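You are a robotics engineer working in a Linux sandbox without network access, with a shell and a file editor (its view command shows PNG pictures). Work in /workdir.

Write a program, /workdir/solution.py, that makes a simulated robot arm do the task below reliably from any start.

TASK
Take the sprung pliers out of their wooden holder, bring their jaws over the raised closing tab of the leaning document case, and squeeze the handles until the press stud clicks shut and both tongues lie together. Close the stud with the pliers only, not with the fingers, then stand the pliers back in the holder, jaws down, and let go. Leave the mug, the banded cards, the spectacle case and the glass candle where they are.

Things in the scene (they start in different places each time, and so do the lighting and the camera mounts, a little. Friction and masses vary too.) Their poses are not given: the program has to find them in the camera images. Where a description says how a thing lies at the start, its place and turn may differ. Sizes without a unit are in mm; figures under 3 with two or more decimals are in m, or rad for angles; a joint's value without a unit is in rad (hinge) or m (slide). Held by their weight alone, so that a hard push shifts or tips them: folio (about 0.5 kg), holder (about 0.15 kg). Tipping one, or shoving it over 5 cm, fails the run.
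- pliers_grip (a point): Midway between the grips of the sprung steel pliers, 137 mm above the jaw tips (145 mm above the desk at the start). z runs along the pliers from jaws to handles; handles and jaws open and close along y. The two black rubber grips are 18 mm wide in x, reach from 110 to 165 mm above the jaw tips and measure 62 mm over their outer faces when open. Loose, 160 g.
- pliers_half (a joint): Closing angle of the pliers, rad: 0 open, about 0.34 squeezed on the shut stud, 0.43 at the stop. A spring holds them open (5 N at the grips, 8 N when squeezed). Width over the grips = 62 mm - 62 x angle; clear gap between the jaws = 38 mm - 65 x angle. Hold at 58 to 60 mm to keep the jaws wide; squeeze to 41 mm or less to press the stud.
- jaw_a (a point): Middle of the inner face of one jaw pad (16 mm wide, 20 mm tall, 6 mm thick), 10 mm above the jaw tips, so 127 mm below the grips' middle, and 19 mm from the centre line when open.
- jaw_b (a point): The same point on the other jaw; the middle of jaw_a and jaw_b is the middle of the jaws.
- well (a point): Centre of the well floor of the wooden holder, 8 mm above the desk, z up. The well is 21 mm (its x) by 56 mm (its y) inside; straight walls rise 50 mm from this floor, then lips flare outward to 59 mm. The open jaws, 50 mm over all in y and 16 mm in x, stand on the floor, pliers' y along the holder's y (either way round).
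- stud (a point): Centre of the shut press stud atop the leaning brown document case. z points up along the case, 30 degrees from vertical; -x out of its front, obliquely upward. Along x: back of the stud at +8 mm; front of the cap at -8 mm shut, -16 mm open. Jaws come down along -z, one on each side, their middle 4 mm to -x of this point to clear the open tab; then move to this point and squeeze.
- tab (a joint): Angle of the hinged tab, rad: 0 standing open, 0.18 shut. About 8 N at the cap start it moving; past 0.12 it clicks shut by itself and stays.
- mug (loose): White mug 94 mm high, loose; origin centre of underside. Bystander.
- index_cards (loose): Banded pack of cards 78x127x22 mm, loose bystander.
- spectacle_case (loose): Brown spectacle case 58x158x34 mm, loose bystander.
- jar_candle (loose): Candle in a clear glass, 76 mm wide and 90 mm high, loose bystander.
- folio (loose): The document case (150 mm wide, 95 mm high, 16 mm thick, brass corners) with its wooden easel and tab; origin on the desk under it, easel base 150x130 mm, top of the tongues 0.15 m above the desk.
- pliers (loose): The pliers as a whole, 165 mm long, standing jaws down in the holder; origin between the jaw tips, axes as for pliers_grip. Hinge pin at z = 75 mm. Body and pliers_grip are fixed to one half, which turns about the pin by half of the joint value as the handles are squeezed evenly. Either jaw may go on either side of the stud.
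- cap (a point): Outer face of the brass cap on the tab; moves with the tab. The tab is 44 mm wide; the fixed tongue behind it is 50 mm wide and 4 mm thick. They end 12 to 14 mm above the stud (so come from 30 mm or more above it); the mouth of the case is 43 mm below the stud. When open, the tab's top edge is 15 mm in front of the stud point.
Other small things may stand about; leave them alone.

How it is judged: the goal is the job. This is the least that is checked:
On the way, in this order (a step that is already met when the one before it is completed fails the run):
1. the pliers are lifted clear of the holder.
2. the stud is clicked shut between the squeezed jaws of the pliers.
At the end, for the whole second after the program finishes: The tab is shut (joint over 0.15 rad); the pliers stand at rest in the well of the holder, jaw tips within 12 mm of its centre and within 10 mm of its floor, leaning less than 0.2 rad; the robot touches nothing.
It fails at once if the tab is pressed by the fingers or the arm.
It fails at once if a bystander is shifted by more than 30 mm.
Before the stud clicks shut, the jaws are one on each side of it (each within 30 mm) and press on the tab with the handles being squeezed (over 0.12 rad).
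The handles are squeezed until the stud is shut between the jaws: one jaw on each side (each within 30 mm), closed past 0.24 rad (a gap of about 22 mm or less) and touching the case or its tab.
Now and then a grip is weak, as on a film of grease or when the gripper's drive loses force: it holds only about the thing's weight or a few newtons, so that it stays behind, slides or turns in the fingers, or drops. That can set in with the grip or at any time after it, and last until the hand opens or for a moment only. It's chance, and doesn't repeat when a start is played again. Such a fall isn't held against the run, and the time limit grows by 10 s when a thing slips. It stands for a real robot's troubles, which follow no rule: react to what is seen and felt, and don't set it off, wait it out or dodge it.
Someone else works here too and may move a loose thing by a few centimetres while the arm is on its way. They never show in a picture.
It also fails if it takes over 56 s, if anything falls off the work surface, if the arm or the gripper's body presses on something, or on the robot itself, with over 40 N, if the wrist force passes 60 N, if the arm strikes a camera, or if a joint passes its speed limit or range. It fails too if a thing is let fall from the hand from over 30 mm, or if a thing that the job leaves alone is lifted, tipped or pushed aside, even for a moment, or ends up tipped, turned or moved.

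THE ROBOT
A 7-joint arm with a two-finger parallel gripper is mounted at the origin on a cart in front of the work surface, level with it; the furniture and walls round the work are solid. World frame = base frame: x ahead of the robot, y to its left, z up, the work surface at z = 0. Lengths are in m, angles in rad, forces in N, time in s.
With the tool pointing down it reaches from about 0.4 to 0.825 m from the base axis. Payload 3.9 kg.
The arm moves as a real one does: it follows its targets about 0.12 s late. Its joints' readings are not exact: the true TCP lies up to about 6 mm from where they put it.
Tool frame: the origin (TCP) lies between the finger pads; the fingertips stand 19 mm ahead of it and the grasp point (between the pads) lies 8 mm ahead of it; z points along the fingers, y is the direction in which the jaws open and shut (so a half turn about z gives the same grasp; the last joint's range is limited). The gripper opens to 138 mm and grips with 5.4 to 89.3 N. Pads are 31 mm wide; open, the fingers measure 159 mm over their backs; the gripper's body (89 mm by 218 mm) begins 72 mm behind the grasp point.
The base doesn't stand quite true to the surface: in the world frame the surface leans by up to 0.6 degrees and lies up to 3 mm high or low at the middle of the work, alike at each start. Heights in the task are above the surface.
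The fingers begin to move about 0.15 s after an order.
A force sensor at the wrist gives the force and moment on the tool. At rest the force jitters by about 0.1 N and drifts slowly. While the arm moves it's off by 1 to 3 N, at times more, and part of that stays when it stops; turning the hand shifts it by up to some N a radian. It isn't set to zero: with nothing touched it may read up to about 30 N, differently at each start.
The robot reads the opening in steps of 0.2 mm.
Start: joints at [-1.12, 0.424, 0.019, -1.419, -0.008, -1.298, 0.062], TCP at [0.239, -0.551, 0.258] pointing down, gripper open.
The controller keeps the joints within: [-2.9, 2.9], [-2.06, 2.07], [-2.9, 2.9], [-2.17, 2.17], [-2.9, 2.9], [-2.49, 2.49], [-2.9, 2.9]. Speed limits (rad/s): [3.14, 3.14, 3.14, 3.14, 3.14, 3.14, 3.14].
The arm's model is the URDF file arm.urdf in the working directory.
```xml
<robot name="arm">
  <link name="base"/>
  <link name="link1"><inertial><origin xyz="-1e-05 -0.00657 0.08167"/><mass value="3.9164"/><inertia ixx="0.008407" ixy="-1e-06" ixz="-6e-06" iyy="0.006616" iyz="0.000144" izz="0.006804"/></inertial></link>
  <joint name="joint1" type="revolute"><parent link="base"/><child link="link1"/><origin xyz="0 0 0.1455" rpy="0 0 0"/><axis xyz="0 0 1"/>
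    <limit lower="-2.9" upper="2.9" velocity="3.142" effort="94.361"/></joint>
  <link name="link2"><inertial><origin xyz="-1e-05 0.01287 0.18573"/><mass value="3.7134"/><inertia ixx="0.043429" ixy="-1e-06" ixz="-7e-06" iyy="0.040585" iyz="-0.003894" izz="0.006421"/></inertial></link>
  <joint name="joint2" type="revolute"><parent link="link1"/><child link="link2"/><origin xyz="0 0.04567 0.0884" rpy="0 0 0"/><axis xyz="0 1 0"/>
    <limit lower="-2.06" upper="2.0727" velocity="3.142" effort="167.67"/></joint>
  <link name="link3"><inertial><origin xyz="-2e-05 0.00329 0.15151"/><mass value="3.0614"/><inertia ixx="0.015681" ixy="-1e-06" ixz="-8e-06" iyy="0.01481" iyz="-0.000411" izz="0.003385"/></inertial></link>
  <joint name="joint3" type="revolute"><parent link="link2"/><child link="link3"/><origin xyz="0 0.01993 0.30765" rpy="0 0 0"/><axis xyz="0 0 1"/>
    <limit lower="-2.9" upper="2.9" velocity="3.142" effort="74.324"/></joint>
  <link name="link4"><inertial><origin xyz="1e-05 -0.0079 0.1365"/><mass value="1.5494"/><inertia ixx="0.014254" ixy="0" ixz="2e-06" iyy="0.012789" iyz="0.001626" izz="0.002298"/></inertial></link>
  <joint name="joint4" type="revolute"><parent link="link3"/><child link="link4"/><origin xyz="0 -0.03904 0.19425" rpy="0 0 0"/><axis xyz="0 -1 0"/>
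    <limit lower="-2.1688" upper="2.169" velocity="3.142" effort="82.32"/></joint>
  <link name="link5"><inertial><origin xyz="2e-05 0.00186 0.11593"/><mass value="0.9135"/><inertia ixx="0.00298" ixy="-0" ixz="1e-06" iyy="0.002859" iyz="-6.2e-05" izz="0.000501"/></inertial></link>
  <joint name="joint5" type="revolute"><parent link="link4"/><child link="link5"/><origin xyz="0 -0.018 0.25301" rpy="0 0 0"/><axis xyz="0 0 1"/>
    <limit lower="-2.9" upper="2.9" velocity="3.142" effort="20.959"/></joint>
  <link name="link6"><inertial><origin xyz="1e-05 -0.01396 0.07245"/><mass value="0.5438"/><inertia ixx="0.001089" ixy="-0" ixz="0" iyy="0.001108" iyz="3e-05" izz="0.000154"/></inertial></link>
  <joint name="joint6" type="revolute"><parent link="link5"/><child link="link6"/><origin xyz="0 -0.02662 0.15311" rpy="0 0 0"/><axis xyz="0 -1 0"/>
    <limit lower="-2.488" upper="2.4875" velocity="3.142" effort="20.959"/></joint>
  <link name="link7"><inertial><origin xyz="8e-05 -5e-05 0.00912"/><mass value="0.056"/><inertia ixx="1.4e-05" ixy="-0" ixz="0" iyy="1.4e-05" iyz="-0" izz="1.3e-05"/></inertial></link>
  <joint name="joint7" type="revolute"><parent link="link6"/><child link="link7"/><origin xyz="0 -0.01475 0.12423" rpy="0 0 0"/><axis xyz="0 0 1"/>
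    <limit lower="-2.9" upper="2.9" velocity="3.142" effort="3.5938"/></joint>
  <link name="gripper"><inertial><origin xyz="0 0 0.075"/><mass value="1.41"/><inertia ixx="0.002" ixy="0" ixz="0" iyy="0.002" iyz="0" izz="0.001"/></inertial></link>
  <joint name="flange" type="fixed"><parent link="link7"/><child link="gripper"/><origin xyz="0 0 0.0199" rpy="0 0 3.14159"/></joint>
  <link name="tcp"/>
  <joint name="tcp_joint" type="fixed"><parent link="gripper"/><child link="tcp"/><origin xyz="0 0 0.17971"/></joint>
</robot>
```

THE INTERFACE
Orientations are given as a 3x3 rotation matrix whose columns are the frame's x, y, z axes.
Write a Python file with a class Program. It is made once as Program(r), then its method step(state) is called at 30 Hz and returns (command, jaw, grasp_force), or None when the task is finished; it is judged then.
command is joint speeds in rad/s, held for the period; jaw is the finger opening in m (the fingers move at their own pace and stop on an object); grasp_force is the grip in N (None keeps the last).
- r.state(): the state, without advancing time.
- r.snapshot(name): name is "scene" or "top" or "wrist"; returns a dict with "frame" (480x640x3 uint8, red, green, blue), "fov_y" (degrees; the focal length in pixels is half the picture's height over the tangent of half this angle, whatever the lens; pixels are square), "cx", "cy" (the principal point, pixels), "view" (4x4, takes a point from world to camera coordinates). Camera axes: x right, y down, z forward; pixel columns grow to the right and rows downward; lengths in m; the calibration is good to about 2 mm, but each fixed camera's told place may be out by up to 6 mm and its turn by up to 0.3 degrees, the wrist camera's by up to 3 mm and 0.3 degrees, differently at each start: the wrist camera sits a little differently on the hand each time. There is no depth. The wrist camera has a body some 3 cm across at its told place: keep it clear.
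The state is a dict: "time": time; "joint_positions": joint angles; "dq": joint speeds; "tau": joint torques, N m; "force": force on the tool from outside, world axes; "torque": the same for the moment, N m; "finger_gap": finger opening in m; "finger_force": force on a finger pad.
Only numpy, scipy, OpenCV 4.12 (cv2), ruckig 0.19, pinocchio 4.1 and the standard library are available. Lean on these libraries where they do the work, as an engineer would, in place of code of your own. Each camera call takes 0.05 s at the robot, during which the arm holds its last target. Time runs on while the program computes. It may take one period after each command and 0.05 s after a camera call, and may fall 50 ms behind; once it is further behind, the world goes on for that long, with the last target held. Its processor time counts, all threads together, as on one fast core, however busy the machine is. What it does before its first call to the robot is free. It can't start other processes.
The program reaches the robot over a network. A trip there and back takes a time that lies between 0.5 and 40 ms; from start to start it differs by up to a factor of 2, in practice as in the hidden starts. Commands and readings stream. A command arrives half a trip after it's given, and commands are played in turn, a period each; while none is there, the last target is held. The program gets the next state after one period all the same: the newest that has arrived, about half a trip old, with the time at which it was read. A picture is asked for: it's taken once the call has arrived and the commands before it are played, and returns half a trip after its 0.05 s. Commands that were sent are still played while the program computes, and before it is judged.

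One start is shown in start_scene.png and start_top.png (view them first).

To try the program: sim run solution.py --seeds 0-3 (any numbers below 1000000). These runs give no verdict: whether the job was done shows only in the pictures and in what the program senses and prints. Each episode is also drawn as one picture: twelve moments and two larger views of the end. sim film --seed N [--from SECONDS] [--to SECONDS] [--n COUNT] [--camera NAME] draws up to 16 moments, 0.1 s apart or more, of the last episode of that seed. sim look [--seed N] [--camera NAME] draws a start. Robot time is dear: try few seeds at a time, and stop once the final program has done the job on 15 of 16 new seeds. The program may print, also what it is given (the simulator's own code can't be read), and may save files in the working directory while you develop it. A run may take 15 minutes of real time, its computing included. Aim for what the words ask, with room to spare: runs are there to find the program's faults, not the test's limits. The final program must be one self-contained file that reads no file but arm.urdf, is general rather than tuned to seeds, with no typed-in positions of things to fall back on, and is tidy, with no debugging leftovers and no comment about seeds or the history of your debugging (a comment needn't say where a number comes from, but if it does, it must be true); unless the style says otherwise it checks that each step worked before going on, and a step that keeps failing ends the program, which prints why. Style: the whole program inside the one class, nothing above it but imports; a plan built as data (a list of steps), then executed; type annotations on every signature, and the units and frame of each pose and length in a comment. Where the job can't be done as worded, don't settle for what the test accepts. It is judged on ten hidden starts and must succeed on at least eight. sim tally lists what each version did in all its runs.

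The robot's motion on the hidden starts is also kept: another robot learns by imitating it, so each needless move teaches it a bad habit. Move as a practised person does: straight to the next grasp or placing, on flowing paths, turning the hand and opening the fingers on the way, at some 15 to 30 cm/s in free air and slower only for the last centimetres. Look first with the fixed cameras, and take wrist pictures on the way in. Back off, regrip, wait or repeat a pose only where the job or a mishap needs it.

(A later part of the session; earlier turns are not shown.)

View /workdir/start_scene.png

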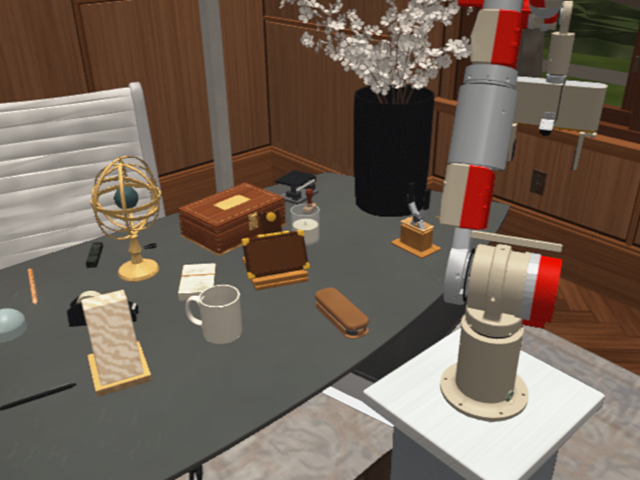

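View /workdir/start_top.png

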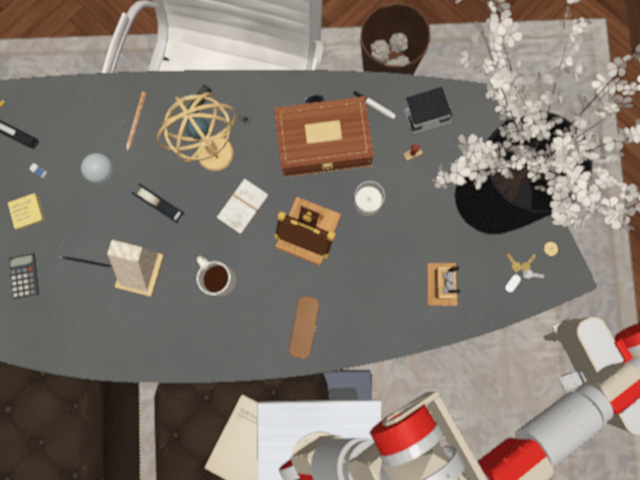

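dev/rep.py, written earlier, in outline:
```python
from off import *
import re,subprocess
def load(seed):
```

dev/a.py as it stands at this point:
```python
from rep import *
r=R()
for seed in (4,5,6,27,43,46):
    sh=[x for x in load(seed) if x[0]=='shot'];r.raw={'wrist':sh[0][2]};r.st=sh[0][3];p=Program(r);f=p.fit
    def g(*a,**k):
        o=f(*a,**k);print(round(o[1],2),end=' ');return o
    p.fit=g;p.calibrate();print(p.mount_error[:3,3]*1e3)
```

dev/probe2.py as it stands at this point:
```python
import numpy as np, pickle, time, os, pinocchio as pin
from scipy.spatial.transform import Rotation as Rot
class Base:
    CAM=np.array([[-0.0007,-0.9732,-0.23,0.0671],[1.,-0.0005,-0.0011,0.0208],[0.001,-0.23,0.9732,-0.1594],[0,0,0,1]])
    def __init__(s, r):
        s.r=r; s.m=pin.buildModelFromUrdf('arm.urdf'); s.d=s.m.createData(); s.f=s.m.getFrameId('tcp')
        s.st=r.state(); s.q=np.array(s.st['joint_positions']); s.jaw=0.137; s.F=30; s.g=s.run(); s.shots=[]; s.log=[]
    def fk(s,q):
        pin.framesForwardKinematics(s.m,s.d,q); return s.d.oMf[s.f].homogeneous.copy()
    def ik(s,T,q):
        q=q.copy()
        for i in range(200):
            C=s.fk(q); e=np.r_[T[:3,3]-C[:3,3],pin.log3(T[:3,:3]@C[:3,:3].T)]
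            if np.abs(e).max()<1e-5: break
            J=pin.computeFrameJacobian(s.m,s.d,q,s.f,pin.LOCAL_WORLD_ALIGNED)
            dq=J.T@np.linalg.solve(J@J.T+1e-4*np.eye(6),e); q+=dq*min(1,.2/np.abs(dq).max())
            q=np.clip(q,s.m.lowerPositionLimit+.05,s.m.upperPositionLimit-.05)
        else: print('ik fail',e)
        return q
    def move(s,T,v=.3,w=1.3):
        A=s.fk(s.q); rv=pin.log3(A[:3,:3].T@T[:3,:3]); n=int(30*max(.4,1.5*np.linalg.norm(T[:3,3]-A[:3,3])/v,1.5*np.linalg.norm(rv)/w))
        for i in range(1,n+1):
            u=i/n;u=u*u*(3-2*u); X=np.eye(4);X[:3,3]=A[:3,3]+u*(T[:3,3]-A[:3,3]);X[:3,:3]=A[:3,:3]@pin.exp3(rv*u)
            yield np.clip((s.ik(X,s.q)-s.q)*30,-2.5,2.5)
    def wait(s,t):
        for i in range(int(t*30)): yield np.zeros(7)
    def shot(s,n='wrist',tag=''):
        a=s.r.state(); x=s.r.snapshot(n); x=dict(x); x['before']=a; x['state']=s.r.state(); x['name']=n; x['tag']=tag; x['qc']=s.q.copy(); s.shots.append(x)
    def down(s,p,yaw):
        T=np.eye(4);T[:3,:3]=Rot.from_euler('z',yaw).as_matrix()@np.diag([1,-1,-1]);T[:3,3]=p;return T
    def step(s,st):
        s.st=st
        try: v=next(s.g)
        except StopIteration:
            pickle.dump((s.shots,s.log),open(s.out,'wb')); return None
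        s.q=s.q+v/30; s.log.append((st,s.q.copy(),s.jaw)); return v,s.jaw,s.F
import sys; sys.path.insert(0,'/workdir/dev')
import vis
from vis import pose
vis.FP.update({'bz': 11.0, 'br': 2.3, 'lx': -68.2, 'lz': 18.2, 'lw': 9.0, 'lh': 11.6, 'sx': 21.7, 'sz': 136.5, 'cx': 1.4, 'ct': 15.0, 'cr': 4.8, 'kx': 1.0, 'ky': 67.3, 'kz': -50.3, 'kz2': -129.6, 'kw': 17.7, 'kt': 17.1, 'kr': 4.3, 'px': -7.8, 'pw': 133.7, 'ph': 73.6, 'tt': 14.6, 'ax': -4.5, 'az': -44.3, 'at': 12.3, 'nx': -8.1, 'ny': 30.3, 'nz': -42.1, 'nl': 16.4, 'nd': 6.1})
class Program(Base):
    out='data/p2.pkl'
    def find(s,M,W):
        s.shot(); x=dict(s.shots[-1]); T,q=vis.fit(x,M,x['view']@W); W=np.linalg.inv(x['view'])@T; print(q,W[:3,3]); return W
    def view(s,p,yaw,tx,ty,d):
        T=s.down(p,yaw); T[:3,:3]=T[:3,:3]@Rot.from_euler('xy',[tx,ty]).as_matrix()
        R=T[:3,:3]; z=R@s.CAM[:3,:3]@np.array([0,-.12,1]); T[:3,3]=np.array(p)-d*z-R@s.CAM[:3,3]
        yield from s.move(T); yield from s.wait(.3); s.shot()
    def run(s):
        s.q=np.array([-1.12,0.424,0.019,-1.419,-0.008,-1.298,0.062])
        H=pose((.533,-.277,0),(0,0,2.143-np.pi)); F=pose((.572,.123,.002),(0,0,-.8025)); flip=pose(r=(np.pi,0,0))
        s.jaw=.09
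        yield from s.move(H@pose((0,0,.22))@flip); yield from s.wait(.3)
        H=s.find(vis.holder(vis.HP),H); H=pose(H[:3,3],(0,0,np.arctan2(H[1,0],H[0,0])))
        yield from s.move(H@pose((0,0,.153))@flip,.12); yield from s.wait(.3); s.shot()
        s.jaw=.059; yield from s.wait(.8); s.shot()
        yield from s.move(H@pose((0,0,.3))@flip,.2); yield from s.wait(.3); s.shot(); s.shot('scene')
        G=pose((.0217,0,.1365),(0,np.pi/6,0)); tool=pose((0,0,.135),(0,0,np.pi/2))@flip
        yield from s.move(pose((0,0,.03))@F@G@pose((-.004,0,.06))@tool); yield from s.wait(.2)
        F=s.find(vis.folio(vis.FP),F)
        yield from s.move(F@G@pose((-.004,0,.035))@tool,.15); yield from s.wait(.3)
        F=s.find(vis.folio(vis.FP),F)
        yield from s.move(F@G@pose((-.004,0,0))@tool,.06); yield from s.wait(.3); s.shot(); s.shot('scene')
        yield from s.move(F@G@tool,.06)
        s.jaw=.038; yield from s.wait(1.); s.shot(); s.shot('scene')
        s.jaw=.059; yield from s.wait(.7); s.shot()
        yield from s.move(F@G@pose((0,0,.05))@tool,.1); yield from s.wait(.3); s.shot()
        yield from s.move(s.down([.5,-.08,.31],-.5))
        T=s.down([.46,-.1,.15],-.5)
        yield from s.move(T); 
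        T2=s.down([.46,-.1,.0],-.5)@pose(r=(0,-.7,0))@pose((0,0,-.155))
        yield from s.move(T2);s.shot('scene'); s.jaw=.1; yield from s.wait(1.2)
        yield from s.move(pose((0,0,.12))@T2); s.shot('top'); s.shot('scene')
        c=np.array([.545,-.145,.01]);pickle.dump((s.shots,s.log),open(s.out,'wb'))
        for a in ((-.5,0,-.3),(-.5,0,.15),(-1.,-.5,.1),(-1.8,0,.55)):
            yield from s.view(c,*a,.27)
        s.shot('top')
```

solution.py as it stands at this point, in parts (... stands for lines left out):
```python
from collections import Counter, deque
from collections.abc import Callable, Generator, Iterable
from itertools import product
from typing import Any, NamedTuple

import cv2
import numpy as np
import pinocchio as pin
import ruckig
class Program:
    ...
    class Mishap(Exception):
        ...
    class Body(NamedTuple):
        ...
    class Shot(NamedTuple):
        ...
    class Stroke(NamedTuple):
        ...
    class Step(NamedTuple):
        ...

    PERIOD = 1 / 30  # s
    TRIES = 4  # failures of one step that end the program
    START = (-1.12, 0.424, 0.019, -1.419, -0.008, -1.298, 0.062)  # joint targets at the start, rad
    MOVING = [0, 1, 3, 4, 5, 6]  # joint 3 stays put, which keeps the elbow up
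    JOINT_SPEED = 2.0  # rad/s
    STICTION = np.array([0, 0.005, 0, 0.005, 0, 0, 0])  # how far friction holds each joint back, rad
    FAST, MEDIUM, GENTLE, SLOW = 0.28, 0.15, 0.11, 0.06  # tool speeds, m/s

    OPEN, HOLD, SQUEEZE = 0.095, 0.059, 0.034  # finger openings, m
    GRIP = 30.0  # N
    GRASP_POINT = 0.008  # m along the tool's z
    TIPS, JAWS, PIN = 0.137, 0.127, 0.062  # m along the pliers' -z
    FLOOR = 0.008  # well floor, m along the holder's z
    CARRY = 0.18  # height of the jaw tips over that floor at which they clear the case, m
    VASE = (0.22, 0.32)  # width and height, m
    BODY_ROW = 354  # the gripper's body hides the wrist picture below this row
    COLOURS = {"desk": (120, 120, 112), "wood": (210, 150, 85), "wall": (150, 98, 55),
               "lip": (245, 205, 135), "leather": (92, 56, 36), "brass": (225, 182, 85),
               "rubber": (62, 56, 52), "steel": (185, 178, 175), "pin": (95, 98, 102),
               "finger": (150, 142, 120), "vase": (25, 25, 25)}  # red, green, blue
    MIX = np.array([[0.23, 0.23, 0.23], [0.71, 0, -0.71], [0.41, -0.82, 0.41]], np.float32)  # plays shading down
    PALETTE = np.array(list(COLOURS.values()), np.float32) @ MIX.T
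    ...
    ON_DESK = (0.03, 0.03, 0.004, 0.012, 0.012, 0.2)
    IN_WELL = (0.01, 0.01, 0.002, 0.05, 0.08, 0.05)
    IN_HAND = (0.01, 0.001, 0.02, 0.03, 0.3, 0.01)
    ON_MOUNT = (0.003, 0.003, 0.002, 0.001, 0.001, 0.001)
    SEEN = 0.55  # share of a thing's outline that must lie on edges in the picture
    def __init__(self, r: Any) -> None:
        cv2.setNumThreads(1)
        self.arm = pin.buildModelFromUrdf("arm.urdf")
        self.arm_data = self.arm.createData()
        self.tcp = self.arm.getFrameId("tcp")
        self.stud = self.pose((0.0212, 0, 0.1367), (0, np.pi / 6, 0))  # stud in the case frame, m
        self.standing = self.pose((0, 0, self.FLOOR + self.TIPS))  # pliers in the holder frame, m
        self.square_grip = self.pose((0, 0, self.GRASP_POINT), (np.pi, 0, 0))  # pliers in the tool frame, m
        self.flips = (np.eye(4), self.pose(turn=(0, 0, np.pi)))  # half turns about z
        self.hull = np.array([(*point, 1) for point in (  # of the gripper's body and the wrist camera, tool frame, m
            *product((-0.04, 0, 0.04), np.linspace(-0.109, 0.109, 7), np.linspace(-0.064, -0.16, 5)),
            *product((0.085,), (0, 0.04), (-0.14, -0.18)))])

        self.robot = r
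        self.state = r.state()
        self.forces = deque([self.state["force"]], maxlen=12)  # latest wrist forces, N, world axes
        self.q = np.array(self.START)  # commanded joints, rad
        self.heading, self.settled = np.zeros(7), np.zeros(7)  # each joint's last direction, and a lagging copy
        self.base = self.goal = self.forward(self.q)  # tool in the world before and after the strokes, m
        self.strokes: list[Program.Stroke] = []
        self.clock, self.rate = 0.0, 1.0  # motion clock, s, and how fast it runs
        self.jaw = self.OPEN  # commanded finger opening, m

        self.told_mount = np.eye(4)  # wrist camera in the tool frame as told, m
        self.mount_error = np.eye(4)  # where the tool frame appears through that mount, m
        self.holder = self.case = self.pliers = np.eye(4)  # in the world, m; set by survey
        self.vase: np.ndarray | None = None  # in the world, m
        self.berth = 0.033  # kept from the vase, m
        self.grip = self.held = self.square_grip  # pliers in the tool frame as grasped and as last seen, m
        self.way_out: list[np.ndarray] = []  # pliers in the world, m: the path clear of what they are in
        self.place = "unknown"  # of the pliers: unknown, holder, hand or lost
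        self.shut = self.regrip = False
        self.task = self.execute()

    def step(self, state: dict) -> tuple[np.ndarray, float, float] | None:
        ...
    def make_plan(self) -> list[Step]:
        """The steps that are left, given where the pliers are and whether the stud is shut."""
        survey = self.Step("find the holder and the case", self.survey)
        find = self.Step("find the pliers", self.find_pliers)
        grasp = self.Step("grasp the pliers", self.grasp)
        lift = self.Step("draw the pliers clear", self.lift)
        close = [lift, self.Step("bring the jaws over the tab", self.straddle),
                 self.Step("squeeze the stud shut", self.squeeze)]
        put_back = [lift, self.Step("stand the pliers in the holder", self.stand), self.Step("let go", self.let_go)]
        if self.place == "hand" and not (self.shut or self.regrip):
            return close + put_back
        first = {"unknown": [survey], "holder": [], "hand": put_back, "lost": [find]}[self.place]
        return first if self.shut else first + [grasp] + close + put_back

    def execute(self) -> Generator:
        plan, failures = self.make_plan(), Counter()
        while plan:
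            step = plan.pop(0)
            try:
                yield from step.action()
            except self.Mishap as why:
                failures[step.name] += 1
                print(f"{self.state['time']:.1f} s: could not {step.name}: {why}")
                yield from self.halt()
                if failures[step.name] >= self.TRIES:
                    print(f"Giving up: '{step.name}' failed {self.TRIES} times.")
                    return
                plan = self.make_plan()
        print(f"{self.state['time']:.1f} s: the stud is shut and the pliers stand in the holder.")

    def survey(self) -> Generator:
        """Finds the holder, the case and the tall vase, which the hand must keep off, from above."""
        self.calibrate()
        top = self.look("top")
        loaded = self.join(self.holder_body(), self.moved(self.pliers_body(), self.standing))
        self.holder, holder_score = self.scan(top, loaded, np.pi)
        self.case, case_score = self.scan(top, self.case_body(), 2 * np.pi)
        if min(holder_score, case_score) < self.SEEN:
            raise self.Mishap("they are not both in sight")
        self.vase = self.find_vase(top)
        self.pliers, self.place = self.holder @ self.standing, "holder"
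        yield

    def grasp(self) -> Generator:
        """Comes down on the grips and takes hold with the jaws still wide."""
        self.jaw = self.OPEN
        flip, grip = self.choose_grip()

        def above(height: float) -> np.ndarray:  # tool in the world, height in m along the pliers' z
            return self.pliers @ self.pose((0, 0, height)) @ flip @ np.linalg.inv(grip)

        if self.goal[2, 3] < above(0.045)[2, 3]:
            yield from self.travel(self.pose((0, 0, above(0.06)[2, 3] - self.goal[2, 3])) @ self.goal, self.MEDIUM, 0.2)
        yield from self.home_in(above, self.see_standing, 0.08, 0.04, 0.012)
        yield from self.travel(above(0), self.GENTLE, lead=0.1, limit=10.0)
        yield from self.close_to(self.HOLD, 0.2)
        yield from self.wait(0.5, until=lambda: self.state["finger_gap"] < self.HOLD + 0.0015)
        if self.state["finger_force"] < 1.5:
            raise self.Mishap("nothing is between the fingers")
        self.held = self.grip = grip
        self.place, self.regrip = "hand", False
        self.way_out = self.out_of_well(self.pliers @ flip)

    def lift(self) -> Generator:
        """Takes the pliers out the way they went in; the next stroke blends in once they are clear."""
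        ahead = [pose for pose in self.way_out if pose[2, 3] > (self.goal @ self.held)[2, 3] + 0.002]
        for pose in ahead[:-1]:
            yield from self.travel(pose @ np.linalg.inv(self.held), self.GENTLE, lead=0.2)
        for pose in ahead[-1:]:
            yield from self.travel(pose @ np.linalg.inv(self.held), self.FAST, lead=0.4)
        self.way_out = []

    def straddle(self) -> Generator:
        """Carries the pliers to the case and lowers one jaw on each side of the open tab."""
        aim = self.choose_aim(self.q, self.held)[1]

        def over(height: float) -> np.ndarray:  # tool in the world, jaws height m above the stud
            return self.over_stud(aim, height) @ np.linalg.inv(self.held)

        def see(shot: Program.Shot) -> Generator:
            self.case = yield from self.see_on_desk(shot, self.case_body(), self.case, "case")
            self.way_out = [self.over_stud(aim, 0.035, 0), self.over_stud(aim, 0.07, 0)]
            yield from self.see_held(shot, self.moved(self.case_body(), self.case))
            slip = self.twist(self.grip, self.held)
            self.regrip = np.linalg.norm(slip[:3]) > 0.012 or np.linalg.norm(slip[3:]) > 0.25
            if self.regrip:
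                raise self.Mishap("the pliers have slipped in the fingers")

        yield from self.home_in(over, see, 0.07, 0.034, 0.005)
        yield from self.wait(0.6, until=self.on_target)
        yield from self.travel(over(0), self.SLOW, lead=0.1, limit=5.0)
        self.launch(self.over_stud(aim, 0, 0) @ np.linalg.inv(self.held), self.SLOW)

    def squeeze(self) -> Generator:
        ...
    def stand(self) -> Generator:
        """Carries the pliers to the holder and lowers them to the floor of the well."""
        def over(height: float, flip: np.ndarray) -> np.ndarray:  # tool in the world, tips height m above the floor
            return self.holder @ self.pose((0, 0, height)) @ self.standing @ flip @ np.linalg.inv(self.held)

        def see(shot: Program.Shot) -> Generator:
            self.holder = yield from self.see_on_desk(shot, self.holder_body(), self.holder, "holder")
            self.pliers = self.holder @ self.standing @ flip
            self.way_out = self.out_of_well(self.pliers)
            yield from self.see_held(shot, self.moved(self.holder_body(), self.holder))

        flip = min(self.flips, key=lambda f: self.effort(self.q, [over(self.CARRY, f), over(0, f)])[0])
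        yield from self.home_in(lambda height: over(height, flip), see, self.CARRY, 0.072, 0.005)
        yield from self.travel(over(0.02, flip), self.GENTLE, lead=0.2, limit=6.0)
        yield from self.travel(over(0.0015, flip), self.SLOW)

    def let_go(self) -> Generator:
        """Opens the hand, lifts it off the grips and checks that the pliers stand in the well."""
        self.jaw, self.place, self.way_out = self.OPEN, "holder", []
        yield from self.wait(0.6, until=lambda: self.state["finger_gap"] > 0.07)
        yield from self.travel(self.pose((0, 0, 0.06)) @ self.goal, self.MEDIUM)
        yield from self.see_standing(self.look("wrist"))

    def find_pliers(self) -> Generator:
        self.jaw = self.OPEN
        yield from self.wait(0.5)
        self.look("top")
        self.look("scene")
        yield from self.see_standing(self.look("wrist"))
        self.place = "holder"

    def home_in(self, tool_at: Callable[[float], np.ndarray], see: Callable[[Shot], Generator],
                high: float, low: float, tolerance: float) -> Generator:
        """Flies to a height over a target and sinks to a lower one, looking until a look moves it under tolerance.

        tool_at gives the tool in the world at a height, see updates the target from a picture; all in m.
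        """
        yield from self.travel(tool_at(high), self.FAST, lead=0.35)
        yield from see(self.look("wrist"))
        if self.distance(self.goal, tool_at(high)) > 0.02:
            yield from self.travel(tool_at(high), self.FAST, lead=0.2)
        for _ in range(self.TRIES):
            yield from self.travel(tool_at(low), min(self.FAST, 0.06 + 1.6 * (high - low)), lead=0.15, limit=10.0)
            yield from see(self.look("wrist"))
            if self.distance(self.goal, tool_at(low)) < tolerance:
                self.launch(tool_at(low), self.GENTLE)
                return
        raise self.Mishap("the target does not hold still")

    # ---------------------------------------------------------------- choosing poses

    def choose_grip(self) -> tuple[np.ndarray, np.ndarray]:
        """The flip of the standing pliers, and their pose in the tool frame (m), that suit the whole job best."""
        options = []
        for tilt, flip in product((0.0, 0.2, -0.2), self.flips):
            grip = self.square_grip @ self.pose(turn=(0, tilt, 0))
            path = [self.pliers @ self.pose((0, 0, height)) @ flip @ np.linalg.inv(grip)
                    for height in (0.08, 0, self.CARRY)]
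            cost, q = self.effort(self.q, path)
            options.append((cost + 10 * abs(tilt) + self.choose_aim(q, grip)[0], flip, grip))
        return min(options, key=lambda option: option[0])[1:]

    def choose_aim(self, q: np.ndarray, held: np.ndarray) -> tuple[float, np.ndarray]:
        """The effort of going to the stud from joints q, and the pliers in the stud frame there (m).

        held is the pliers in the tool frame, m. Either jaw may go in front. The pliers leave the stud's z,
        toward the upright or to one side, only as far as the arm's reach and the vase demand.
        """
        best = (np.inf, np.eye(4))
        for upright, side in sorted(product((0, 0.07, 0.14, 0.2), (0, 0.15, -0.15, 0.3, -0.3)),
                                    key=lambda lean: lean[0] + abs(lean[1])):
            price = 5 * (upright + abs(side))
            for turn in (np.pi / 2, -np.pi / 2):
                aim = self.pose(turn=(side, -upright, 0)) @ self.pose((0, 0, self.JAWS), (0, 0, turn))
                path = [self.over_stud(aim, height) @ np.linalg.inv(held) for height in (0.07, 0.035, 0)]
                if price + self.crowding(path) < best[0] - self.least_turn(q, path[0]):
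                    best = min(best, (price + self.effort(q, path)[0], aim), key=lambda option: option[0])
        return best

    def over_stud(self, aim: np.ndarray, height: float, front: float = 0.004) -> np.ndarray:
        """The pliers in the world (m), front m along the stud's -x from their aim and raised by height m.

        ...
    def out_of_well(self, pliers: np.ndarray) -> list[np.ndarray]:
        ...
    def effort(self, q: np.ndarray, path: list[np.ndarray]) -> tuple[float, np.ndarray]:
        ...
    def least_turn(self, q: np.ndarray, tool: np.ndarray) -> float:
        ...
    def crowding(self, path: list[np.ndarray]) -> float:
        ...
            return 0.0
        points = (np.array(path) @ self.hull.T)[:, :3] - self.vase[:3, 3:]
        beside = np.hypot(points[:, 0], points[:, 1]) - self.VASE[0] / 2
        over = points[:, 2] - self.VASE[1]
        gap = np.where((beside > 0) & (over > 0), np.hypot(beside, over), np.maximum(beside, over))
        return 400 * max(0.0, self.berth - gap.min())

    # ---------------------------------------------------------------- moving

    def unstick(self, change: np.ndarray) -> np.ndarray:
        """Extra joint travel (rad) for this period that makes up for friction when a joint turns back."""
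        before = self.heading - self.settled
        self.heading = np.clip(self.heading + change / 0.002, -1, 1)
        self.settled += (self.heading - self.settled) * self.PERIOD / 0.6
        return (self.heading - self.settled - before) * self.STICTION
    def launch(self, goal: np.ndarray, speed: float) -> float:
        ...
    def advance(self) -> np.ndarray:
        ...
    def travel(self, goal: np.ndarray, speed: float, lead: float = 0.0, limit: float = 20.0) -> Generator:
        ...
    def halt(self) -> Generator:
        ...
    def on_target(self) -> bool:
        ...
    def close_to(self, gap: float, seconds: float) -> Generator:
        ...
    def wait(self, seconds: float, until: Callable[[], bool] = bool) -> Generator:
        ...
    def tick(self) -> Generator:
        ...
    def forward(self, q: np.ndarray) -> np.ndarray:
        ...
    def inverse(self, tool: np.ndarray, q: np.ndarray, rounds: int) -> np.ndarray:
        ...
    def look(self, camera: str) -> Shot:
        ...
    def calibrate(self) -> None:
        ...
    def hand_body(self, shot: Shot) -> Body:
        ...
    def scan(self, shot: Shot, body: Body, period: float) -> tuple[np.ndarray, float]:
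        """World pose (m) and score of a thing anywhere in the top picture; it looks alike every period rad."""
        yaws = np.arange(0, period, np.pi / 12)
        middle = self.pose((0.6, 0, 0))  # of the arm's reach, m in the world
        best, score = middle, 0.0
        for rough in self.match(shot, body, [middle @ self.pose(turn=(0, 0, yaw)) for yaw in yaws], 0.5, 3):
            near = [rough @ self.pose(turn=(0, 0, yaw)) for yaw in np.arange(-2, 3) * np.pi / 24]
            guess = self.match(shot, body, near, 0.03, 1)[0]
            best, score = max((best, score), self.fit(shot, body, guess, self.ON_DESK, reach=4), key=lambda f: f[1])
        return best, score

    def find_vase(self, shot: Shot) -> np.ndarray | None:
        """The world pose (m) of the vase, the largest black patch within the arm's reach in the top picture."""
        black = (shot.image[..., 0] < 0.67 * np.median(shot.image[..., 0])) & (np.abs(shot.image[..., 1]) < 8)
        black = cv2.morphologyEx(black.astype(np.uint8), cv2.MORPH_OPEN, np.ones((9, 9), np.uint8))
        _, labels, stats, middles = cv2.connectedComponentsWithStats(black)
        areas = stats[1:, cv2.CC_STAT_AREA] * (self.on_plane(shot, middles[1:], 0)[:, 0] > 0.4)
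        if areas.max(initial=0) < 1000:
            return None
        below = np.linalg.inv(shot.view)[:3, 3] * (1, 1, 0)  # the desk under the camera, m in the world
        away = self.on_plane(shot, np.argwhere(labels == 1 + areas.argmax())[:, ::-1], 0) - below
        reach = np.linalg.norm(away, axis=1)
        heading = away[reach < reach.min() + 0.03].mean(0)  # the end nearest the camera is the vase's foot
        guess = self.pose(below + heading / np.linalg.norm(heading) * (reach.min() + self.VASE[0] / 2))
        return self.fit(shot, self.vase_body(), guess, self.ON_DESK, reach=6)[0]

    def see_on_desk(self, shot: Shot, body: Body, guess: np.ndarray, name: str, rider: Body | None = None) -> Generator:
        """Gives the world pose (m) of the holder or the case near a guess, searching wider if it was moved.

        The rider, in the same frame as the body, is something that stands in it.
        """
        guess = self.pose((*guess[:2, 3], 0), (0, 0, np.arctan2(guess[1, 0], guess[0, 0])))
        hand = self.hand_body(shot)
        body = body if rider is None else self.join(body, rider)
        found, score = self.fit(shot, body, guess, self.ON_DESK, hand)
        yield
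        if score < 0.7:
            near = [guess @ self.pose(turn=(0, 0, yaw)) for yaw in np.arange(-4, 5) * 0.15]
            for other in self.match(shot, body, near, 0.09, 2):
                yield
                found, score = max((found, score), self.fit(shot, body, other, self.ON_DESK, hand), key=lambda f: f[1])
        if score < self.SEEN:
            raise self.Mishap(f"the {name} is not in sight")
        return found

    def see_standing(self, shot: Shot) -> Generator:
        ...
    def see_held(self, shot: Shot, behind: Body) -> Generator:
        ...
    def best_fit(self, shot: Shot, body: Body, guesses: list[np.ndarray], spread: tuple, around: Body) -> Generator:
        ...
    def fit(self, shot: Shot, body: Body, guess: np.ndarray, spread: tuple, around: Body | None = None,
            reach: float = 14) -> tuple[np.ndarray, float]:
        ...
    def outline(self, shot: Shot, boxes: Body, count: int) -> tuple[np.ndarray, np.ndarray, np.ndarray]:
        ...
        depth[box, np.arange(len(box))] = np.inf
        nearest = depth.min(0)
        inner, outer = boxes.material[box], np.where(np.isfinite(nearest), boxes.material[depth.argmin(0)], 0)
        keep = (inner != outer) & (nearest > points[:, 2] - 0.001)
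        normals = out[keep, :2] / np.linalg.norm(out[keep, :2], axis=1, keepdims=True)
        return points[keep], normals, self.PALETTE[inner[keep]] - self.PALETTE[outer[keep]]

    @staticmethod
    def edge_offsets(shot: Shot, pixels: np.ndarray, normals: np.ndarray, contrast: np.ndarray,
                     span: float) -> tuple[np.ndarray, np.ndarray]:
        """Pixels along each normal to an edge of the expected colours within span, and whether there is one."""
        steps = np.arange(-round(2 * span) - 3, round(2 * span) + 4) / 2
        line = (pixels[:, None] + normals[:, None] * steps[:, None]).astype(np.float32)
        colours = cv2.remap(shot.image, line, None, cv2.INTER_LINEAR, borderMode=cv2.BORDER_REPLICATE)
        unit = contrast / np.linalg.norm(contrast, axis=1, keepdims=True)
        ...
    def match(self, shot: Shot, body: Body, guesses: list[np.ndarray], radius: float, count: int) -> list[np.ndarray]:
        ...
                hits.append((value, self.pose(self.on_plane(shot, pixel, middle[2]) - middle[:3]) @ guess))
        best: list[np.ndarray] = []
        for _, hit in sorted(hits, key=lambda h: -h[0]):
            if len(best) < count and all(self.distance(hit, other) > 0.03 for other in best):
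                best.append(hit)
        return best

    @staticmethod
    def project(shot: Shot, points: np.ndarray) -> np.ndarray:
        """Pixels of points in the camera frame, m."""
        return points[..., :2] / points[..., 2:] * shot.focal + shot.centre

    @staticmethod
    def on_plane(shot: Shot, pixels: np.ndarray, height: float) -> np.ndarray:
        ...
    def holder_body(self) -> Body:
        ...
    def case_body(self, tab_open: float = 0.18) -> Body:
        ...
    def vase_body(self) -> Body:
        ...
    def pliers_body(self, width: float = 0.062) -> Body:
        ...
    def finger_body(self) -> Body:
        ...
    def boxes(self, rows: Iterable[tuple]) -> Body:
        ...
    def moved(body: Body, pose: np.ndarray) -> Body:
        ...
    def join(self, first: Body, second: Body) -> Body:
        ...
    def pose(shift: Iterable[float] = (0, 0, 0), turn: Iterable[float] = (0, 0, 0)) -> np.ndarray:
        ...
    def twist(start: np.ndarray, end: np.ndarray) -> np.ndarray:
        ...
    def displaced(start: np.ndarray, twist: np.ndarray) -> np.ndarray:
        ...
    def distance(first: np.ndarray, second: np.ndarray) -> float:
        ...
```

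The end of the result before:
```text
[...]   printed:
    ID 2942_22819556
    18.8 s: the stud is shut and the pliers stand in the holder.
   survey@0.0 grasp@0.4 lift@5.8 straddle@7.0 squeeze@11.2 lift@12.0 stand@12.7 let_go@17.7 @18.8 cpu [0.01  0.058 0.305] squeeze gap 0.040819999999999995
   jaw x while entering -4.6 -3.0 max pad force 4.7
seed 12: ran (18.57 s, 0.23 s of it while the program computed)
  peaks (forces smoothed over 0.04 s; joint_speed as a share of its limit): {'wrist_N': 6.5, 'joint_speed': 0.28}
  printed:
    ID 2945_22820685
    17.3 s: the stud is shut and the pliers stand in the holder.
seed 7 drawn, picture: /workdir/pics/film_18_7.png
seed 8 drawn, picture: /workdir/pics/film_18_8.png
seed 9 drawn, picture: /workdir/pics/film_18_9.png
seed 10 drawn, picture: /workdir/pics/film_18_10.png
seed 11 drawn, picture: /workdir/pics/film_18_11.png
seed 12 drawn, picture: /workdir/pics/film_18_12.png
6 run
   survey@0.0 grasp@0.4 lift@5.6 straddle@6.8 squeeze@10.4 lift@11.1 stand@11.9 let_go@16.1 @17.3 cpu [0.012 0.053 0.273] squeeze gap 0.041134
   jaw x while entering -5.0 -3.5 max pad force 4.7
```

```bash
cd /workdir; cat > dev/verdict.py <<'E'
from rep import *
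ims=[]
for seed in sys.argv[1:]:
    L=load(seed);ph='';sq=None
    for x in L:
        if x[0]=='st':ph=x[4]
        if x[0]=='shot' and x[1]=='wrist':
            last=x
            if ph=='squeeze':sq=x
    a=(sq or last)[2]['frame'][160:300,225:365].copy();b=last[2]['frame'][160:340,205:385]
    im=np.hstack([cv2.resize(a,(300,300),interpolation=cv2.INTER_CUBIC),cv2.resize(b,(300,300),interpolation=cv2.INTER_CUBIC)]);cv2.putText(im,seed,(5,22),0,.8,(255,255,255),2);ims.append(im)
save('data/v.png',grid(ims,3))
E
python3 dev/verdict.py 7 8 9 10 11 12; python3 dev/rep.py 9
```

View /workdir/data/v.png

View /workdir/data/r1.png

```text
 0.0 t | desk17x3 0.91 [-1.4 -2.2 1. ] [ 0.2 -0.1 3.6] | desk12x3 0.96 [-2. -0.7 1.9] [ 0.2 -0. 1.9] | desk8x1 0.55 [ 3.5 0.7 -0.1] [-0. -1.2 -2.8]
 3.7 w | desk17x1 0.88 [-1.8 0.6 -0.2] [ 0.3 -0.7 0.7] | well14x1 0.75 [-0.4 0.3 -1.1] [ 0.9 -0.1 -0.2]
 4.5 w | desk17x1 0.94 [-0.2 -1. -1.3] [ 0.5 -0.8 -0.1] | well14x1 0.91 [-0.2 0. -0.7] [ 0. 0.1 -0.2]
 8.7 w | desk12x1 0.97 [ 0.5 -4.4 -2.4] [ 0.5 -0.4 0.2] | hand14x1 0.74 [ 0.6 -0.2 -2. ] [ 0. -0.3 0.2]
 9.4 w | desk12x1 0.93 [-1.3 0.4 -3.5] [ 0.4 -0.4 0.5] | hand14x1 0.90 [ 0.5 -0.2 -2.2] [0.1 1.4 0.2]
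 11.4 w
 13.9 w | desk3x1 0.99 [0.4 1. 0.4] [ 0.2 -0.4 0.3] | hand14x1 0.73 [ 0.7 -0. -1.6] [0.2 1.6 0.3]
 14.8 w | desk3x1 0.93 [-0.3 -0.9 -1. ] [ 0.3 -0.3 -0.3] | hand14x1 0.85 [ 0.6 0. -2.4] [0.1 1.8 0.3]
 17.4 w | desk17x1 0.95 [-0.1 -0.1 -1.3] [ 0.4 -0.2 0.1] | well14x1 0.90 [-0.1 0.1 -0.4] [-0. -0.4 0.3]
   survey@0.0 grasp@0.4 lift@5.7 straddle@6.9 squeeze@10.6 lift@11.4 stand@12.2 let_go@16.4 @17.5 cpu [0.011 0.051 0.305] squeeze gap 0.040977
   jaw x while entering -6.5 -1.9 max pad force 4.7
```

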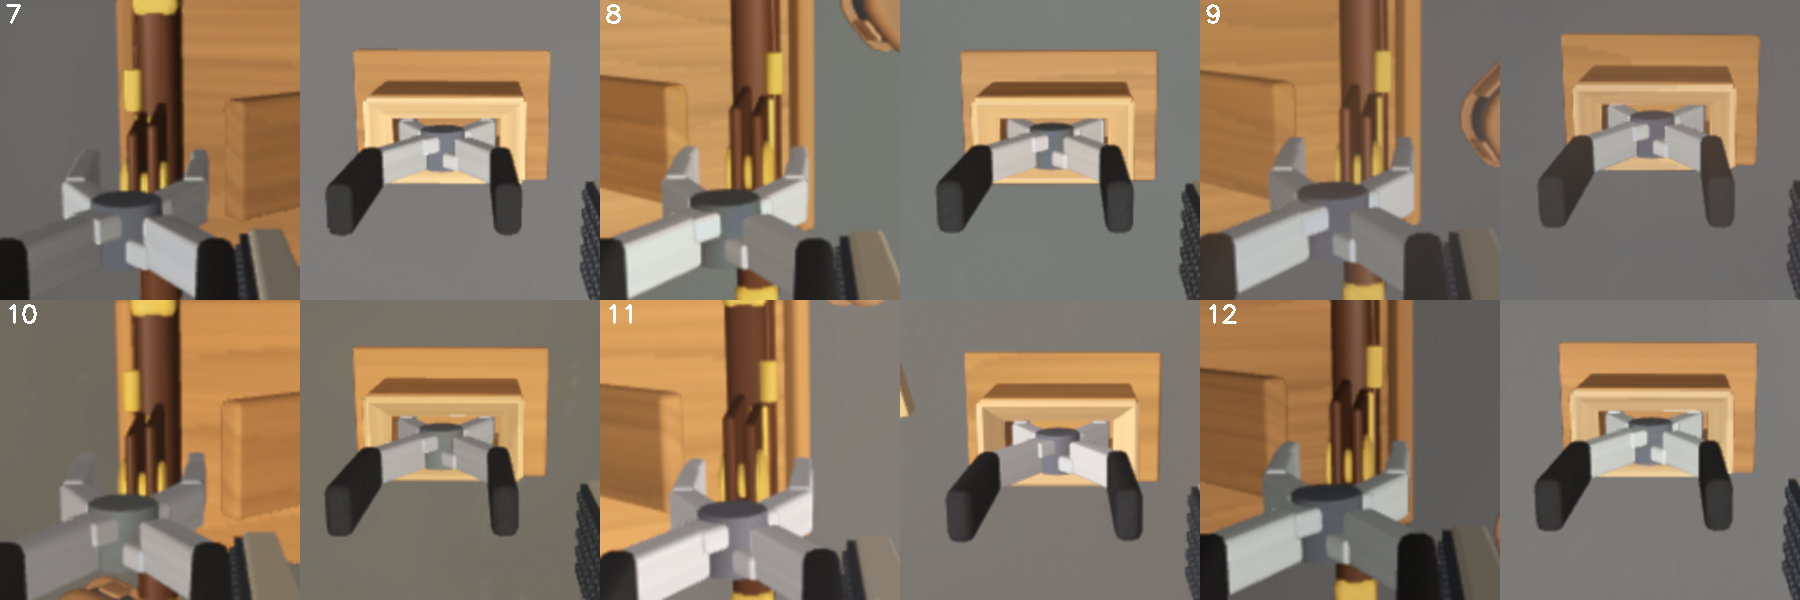

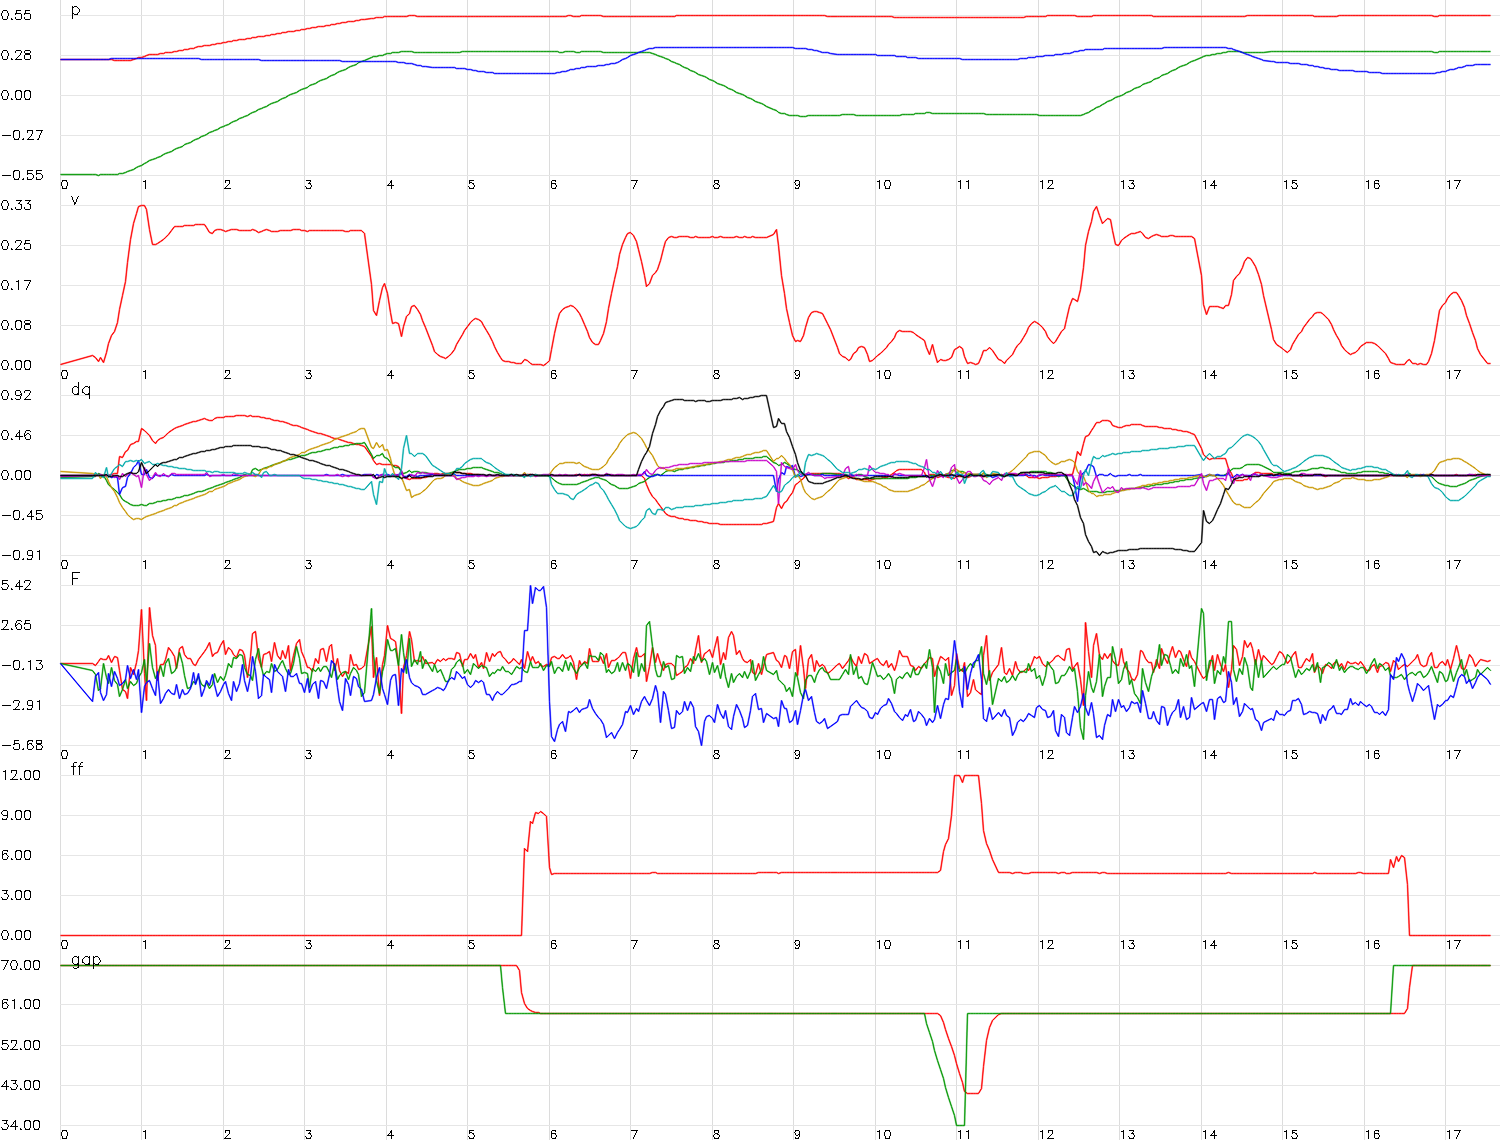

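```bash
cd /workdir; cp solution.py dev/v1.py; python3 - <<'E'
s=open('solution.py').read()
def rep(a,b):
    global s
    assert a in s,a
    s=s.replace(a,b)
def cut(a,b,new):
    global s
    i=s.index(a);j=s.index(b,i);s=s[:i]+new+s[j:]
# blending
rep("    FAST, MEDIUM, GENTLE","    RAMP = 0.42  # s that a stroke takes to speed up or slow down\n    FAST, MEDIUM, GENTLE")
rep("self.GENTLE, lead=0.2)\n        for pose in ahead[-1:]","self.GENTLE, lead=0.35)\n        for pose in ahead[-1:]")
rep("self.FAST, lead=0.4)\n        self.way_out = []","self.FAST, lead=self.RAMP)\n        self.way_out = []")
rep("self.GENTLE, lead=0.2, limit=6.0)","self.GENTLE, lead=self.RAMP, limit=6.0)")
rep("over(0.02, flip)","over(0.025, flip)")
rep("lead=0.15, limit=10.0)","lead=0.3, limit=10.0)")
rep("""        yield from self.wait(0.6, until=self.on_target)""","""        yield from self.wait(0.8, until=self.on_target)""")
# plan
rep("""        first = {"unknown": [survey], "holder": [], "hand": put_back, "lost": [find]}[self.place]
        return first if self.shut else first + [grasp] + close + put_back
""","""        if self.place == "lost":
            return [find]
        first = {"unknown": [survey], "holder": [], "hand": put_back, "desk": [pick_up] + put_back}[self.place]
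        return first if self.shut else first + [grasp] + close + put_back
""")
rep("""        grasp = self.Step(""","""        pick_up = self.Step("pick the pliers off the desk", self.pick_up)
        grasp = self.Step(""")
rep("""                    return
                plan = self.make_plan()
""","""                    return
                plan = []
            plan = plan or self.make_plan()
""")
rep("        self.vase = self.find_vase(top)\n","        self.vase = self.find_vase(top)\n        self.overview = [top, self.look(\"scene\")]\n")
rep("        self.berth =","        self.overview: list[Program.Shot] = []  # the fixed cameras' pictures at the start\n        self.berth =")
rep("unknown, holder, hand or lost","unknown, holder, hand, desk or lost")
rep("""        self.square_grip =""","""        self.lying = self.pose((0, 0, 0.009), (0, -np.pi / 2, 0))  # pliers flat on the desk at the world origin, m
        self.square_grip =""")
cut("        if self.goal[2, 3] < above(0.045)","    def lift(",'''        if self.goal[2, 3] < above(0.045)[2, 3]:
            yield from self.rise(above(0.07)[2, 3] - self.goal[2, 3], lead=0.2)
        yield from self.home_in(above, self.see_standing, 0.08, 0.04, 0.012)
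        yield from self.travel(above(0), self.GENTLE, lead=0.15, limit=10.0)
        yield from self.take_hold(grip)
        self.way_out, self.regrip = self.out_of_well(self.pliers @ flip), False

''')
cut("    def find_pliers(","    def home_in(",'''    def find_pliers(self) -> Generator:
        """After a loss, looks for the pliers in the holder and on the desk."""
        self.jaw, self.way_out = self.OPEN, []
        if self.distance(self.pose((*self.goal[:2, 3], 0)), self.holder) < 0.08:
            yield from self.rise(max(0.0, 0.22 - self.goal[2, 3]))
            yield from self.wait(0.3)
            with suppress(self.Mishap):
                yield from self.see_standing(self.look("wrist"))
                self.place = "holder"
                return
        yield from self.rise(max(0.0, 0.3 - self.goal[2, 3]))
        yield from self.wait(0.6)
        for camera in ("wrist", "top", "scene"):
            shot = self.look(camera)
            self.pliers, score = self.scan(shot, self.pliers_body(), self.pose((*self.goal[:2, 3], 0)) @ self.lying,
                                           2 * np.pi, self.LYING)
            if score > 0.45:
                self.place = "desk"
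                return
        raise self.Mishap("they are neither in the holder nor flat on the desk")

    def pick_up(self) -> Generator:
        """Takes the lying pliers by the grips with a slanted hand, so that they can be stood in the holder."""
        grip = self.choose_slant()

        def above(height: float) -> np.ndarray:  # tool in the world, height in m over the grasp
            return self.pose((0, 0, height)) @ self.pliers @ np.linalg.inv(grip)

        def see(shot: Program.Shot) -> Generator:
            near = [self.pliers @ self.pose(turn=(yaw, 0, 0)) for yaw in np.arange(-2, 3) * 0.1]
            guesses = [self.pliers] + self.match(shot, self.pliers_body(), near, 0.05, 2)
            pliers, score = yield from self.best_fit(shot, self.pliers_body(), guesses, self.LYING, self.hand_body(shot))
            if score < 0.4:
                self.place = "lost"
                raise self.Mishap("they are not where they lay")
            self.pliers = pliers

        self.jaw = 0.085
        yield from self.rise(max(0.0, 0.2 - self.goal[2, 3]), lead=0.2)
        yield from self.home_in(above, see, 0.2, 0.04, 0.005)
        yield from self.travel(above(0), self.SLOW, limit=12.0)
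        yield from self.take_hold(grip)
        self.way_out, self.regrip = [self.pose((0, 0, height)) @ self.pliers for height in (0.04, 0.22)], True

    def take_hold(self, grip: np.ndarray) -> Generator:
        """Closes the fingers on the grips; grip is the pliers in the tool frame, m."""
        yield from self.close_to(self.HOLD, 0.2)
        yield from self.wait(0.5, until=lambda: self.state["finger_gap"] < self.HOLD + 0.0015)
        if self.state["finger_force"] < 1.5:
            raise self.Mishap("nothing is between the fingers")
        self.held = self.grip = grip
        self.place = "hand"

''')
rep("        yield from self.travel(self.pose((0, 0, 0.06)) @ self.goal, self.MEDIUM)\n","        yield from self.rise(0.06)\n")
rep("    def halt(",'''    def rise(self, height: float, lead: float = 0.0) -> Generator:
        """Moves height m straight up."""
        yield from self.travel(self.pose((0, 0, height)) @ self.goal, self.MEDIUM, lead)

    def halt(''')
rep("    def choose_aim(",'''    def choose_slant(self) -> np.ndarray:
        """The lying pliers in the tool frame (m) for a hand that has room here and can reach the holder with them."""
        options = []
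        for slant in np.linspace(0.35, 0.95, 7):
            sunk = 0.011 * np.cos(slant) + 0.0155 * np.sin(slant) - 0.006  # leaves the fingertips 3 mm over the desk
            grip = self.square_grip @ self.pose(turn=(0, np.pi / 2 - slant, 0)) @ self.flips[1] @ self.pose((-sunk, 0, 0))
            path = [self.pose((0, 0, height)) @ self.pliers @ np.linalg.inv(grip) for height in (0.2, 0.1, 0)]
            cost, q = self.effort(self.q, path)
            cost += min(self.effort(q, [self.holder @ self.pose((0, 0, height)) @ self.standing @ flip @ np.linalg.inv(grip)
                                        for height in (self.CARRY, 0)])[0] for flip in self.flips)
            options.append((cost + 5 * abs(slant - 0.75) + 10 * self.cluttered(path[-1]), grip))
        cost, grip = min(options, key=lambda option: option[0])
        if cost > 25:
            raise self.Mishap("the hand has no room or reach for it")
        return grip

    def choose_aim(''')
rep("""    # ---------------------------------------------------------------- moving
""",'''    def cluttered(self, tool: np.ndarray) -> int:
        """How many low points of the hand, at a tool pose in the world (m), lie on something in both overview pictures."""
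        tips = [(x, y, 0.019, 1) for x, y in product((-0.015, 0.015), (-0.052, 0.052))]  # tool frame, m
        points = np.vstack([self.hull, tips]) @ tool.T
        points = points[points[:, 2] < 0.15]
        desk = np.array([(x, y, 0, 1) for x, y in product(np.linspace(0.4, 0.7, 9), np.linspace(-0.35, 0.35, 15))])
        blocked = np.ones(len(points), bool)
        for shot in self.overview:
            pixels = self.project(shot, (np.vstack([points, desk]) @ shot.view.T)[:, :3]).astype(np.float32)
            colours = cv2.remap(shot.image, pixels[None], None, cv2.INTER_LINEAR)[0]
            blocked &= np.linalg.norm(colours[:len(points)] - np.median(colours[len(points):], axis=0), axis=1) > 20
        return int(blocked.sum())

    # ---------------------------------------------------------------- moving
''')
cut("    def scan(","    def find_vase(",'''    def scan(self, shot: Shot, body: Body, middle: np.ndarray, period: float, spread: tuple) -> tuple[np.ndarray, float]:
        """World pose (m) and score of a thing within 0.5 m of a world pose, at any yaw; it looks alike every period rad."""
        best = (middle, 0.0)
        for rough in self.match(shot, body, self.yawed(middle, np.arange(0, period, np.pi / 12)), 0.5, 3):
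            for guess in self.match(shot, body, self.yawed(rough, np.arange(-2, 3) * np.pi / 24), 0.03, 1):
                best = max(best, self.fit(shot, body, guess, spread, reach=4 if shot.view[2, 3] > 1 else 8), key=lambda f: f[1])
        return best

''')
rep("""        self.holder, holder_score = self.scan(top, loaded, np.pi)
        self.case, case_score = self.scan(top, self.case_body(), 2 * np.pi)
""","""        middle = self.pose((0.6, 0, 0))  # of the arm's reach, m in the world
        self.holder, holder_score = self.scan(top, loaded, middle, np.pi, self.ON_DESK)
        self.case, case_score = self.scan(top, self.case_body(), middle, 2 * np.pi, self.ON_DESK)
""")
rep("near = [guess @ self.pose(turn=(0, 0, yaw)) for yaw in np.arange(-4, 5) * 0.15]\n            for other in self.match(shot, body, near, 0.09, 2):","for other in self.match(shot, body, self.yawed(guess, np.arange(-4, 5) * 0.15), 0.09, 2):")
rep("""            near = [self.pliers @ self.pose(turn=(yaw, 0, 0)) for yaw in np.arange(-2, 3) * 0.1]
""","""            near = self.yawed(self.pliers, np.arange(-2, 3) * 0.1)
""")
rep("""    @staticmethod
    def distance(""",'''    def yawed(self, pose: np.ndarray, yaws: Iterable[float]) -> list[np.ndarray]:
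        """A world pose (m) turned in place about the vertical by each of some angles, rad."""
        return [self.displaced(pose, np.array([0, 0, 0, 0, 0, yaw])) for yaw in yaws]

    @staticmethod
    def distance(''')
rep("    IN_HAND =","    LYING = (0.003, 0.03, 0.03, 0.2, 0.03, 0.02)\n    IN_HAND =")
rep("from itertools","from contextlib import suppress\nfrom itertools")
open('solution.py','w').write(s)
E
cat > dev/a.py <<'E'
from rep import *
S,_=pickle.load(open('data/p2.pkl','rb'));r=R();p=Program(r);p.told_mount=np.linalg.inv(S[0]['view']@fk(S[0]['state']['joint_positions']))
for i in (14,15,16,17,18,19,20):
    r.raw={S[i]['name']:S[i]};sh=p.look(S[i]['name']);t=time.process_time();T,q=p.scan(sh,p.pliers_body(),p.pose((.5,-.05,0))@p.lying,2*np.pi,p.LYING);print(i,S[i]['name'],round(q,2),T[:3,3],T[:3,2],time.process_time()-t)
r.raw={'top':S[20],'scene':S[15]};p.overview=[p.look('top'),p.look('scene')];p.pliers=T;p.holder=p.pose((.533,-.277,0),(0,0,2.143));p.q=S[12]['state']['joint_positions'];p.cluttered=lambda t:0
g=p.choose_slant();print(g);X=T@np.linalg.inv(g);print(X,[(X@[x,0,.019,1])[2] for x in(-.0155,.0155)])
E
python3 dev/a.py
```

```text
14 top 0.1 [ 0.3417 -0.3271  0.009 ] [-0.1164 -0.9932  0.0009] 0.15588126000000002
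15 scene 0.28 [ 1.2335 -1.1045  0.0105] [ 0.6803  0.7328 -0.0135] 0.15434996
16 wrist 0.07 [ 0.7332 -0.03    0.0094] [ 0.6272  0.7788 -0.004 ] 0.39948986
17 wrist 0.89 [ 0.5741 -0.154   0.0096] [ 0.9361 -0.3517  0.0046] 0.33033513000000014
18 wrist 0.2 [ 0.4222 -0.1076  0.0091] [ 0.5887 -0.8083  0.    ] 0.38498931999999986
19 wrist 0.62 [ 0.5774 -0.1558  0.0068] [ 0.9349 -0.3549 -0.0032] 0.3973109189999997
20 top 0.93 [ 0.5674 -0.1487  0.0089] [ 0.934  -0.3573 -0.0031] 0.14974583000000008
[[-0.7513 -0.      0.66    0.0097]
 [-0.      1.     -0.      0.    ]
 [-0.66   -0.     -0.7513  0.0165]
 [ 0.      0.      0.      1.    ]]
[[ 0.6146 -0.3574 -0.7032  0.573 ]
 [-0.2339 -0.934   0.2702 -0.1509]
 [-0.7533 -0.0016 -0.6576  0.027 ]
 [ 0.      0.      0.      1.    ]] [np.float64(0.026197775062095602), np.float64(0.0028443735976539757)]
```

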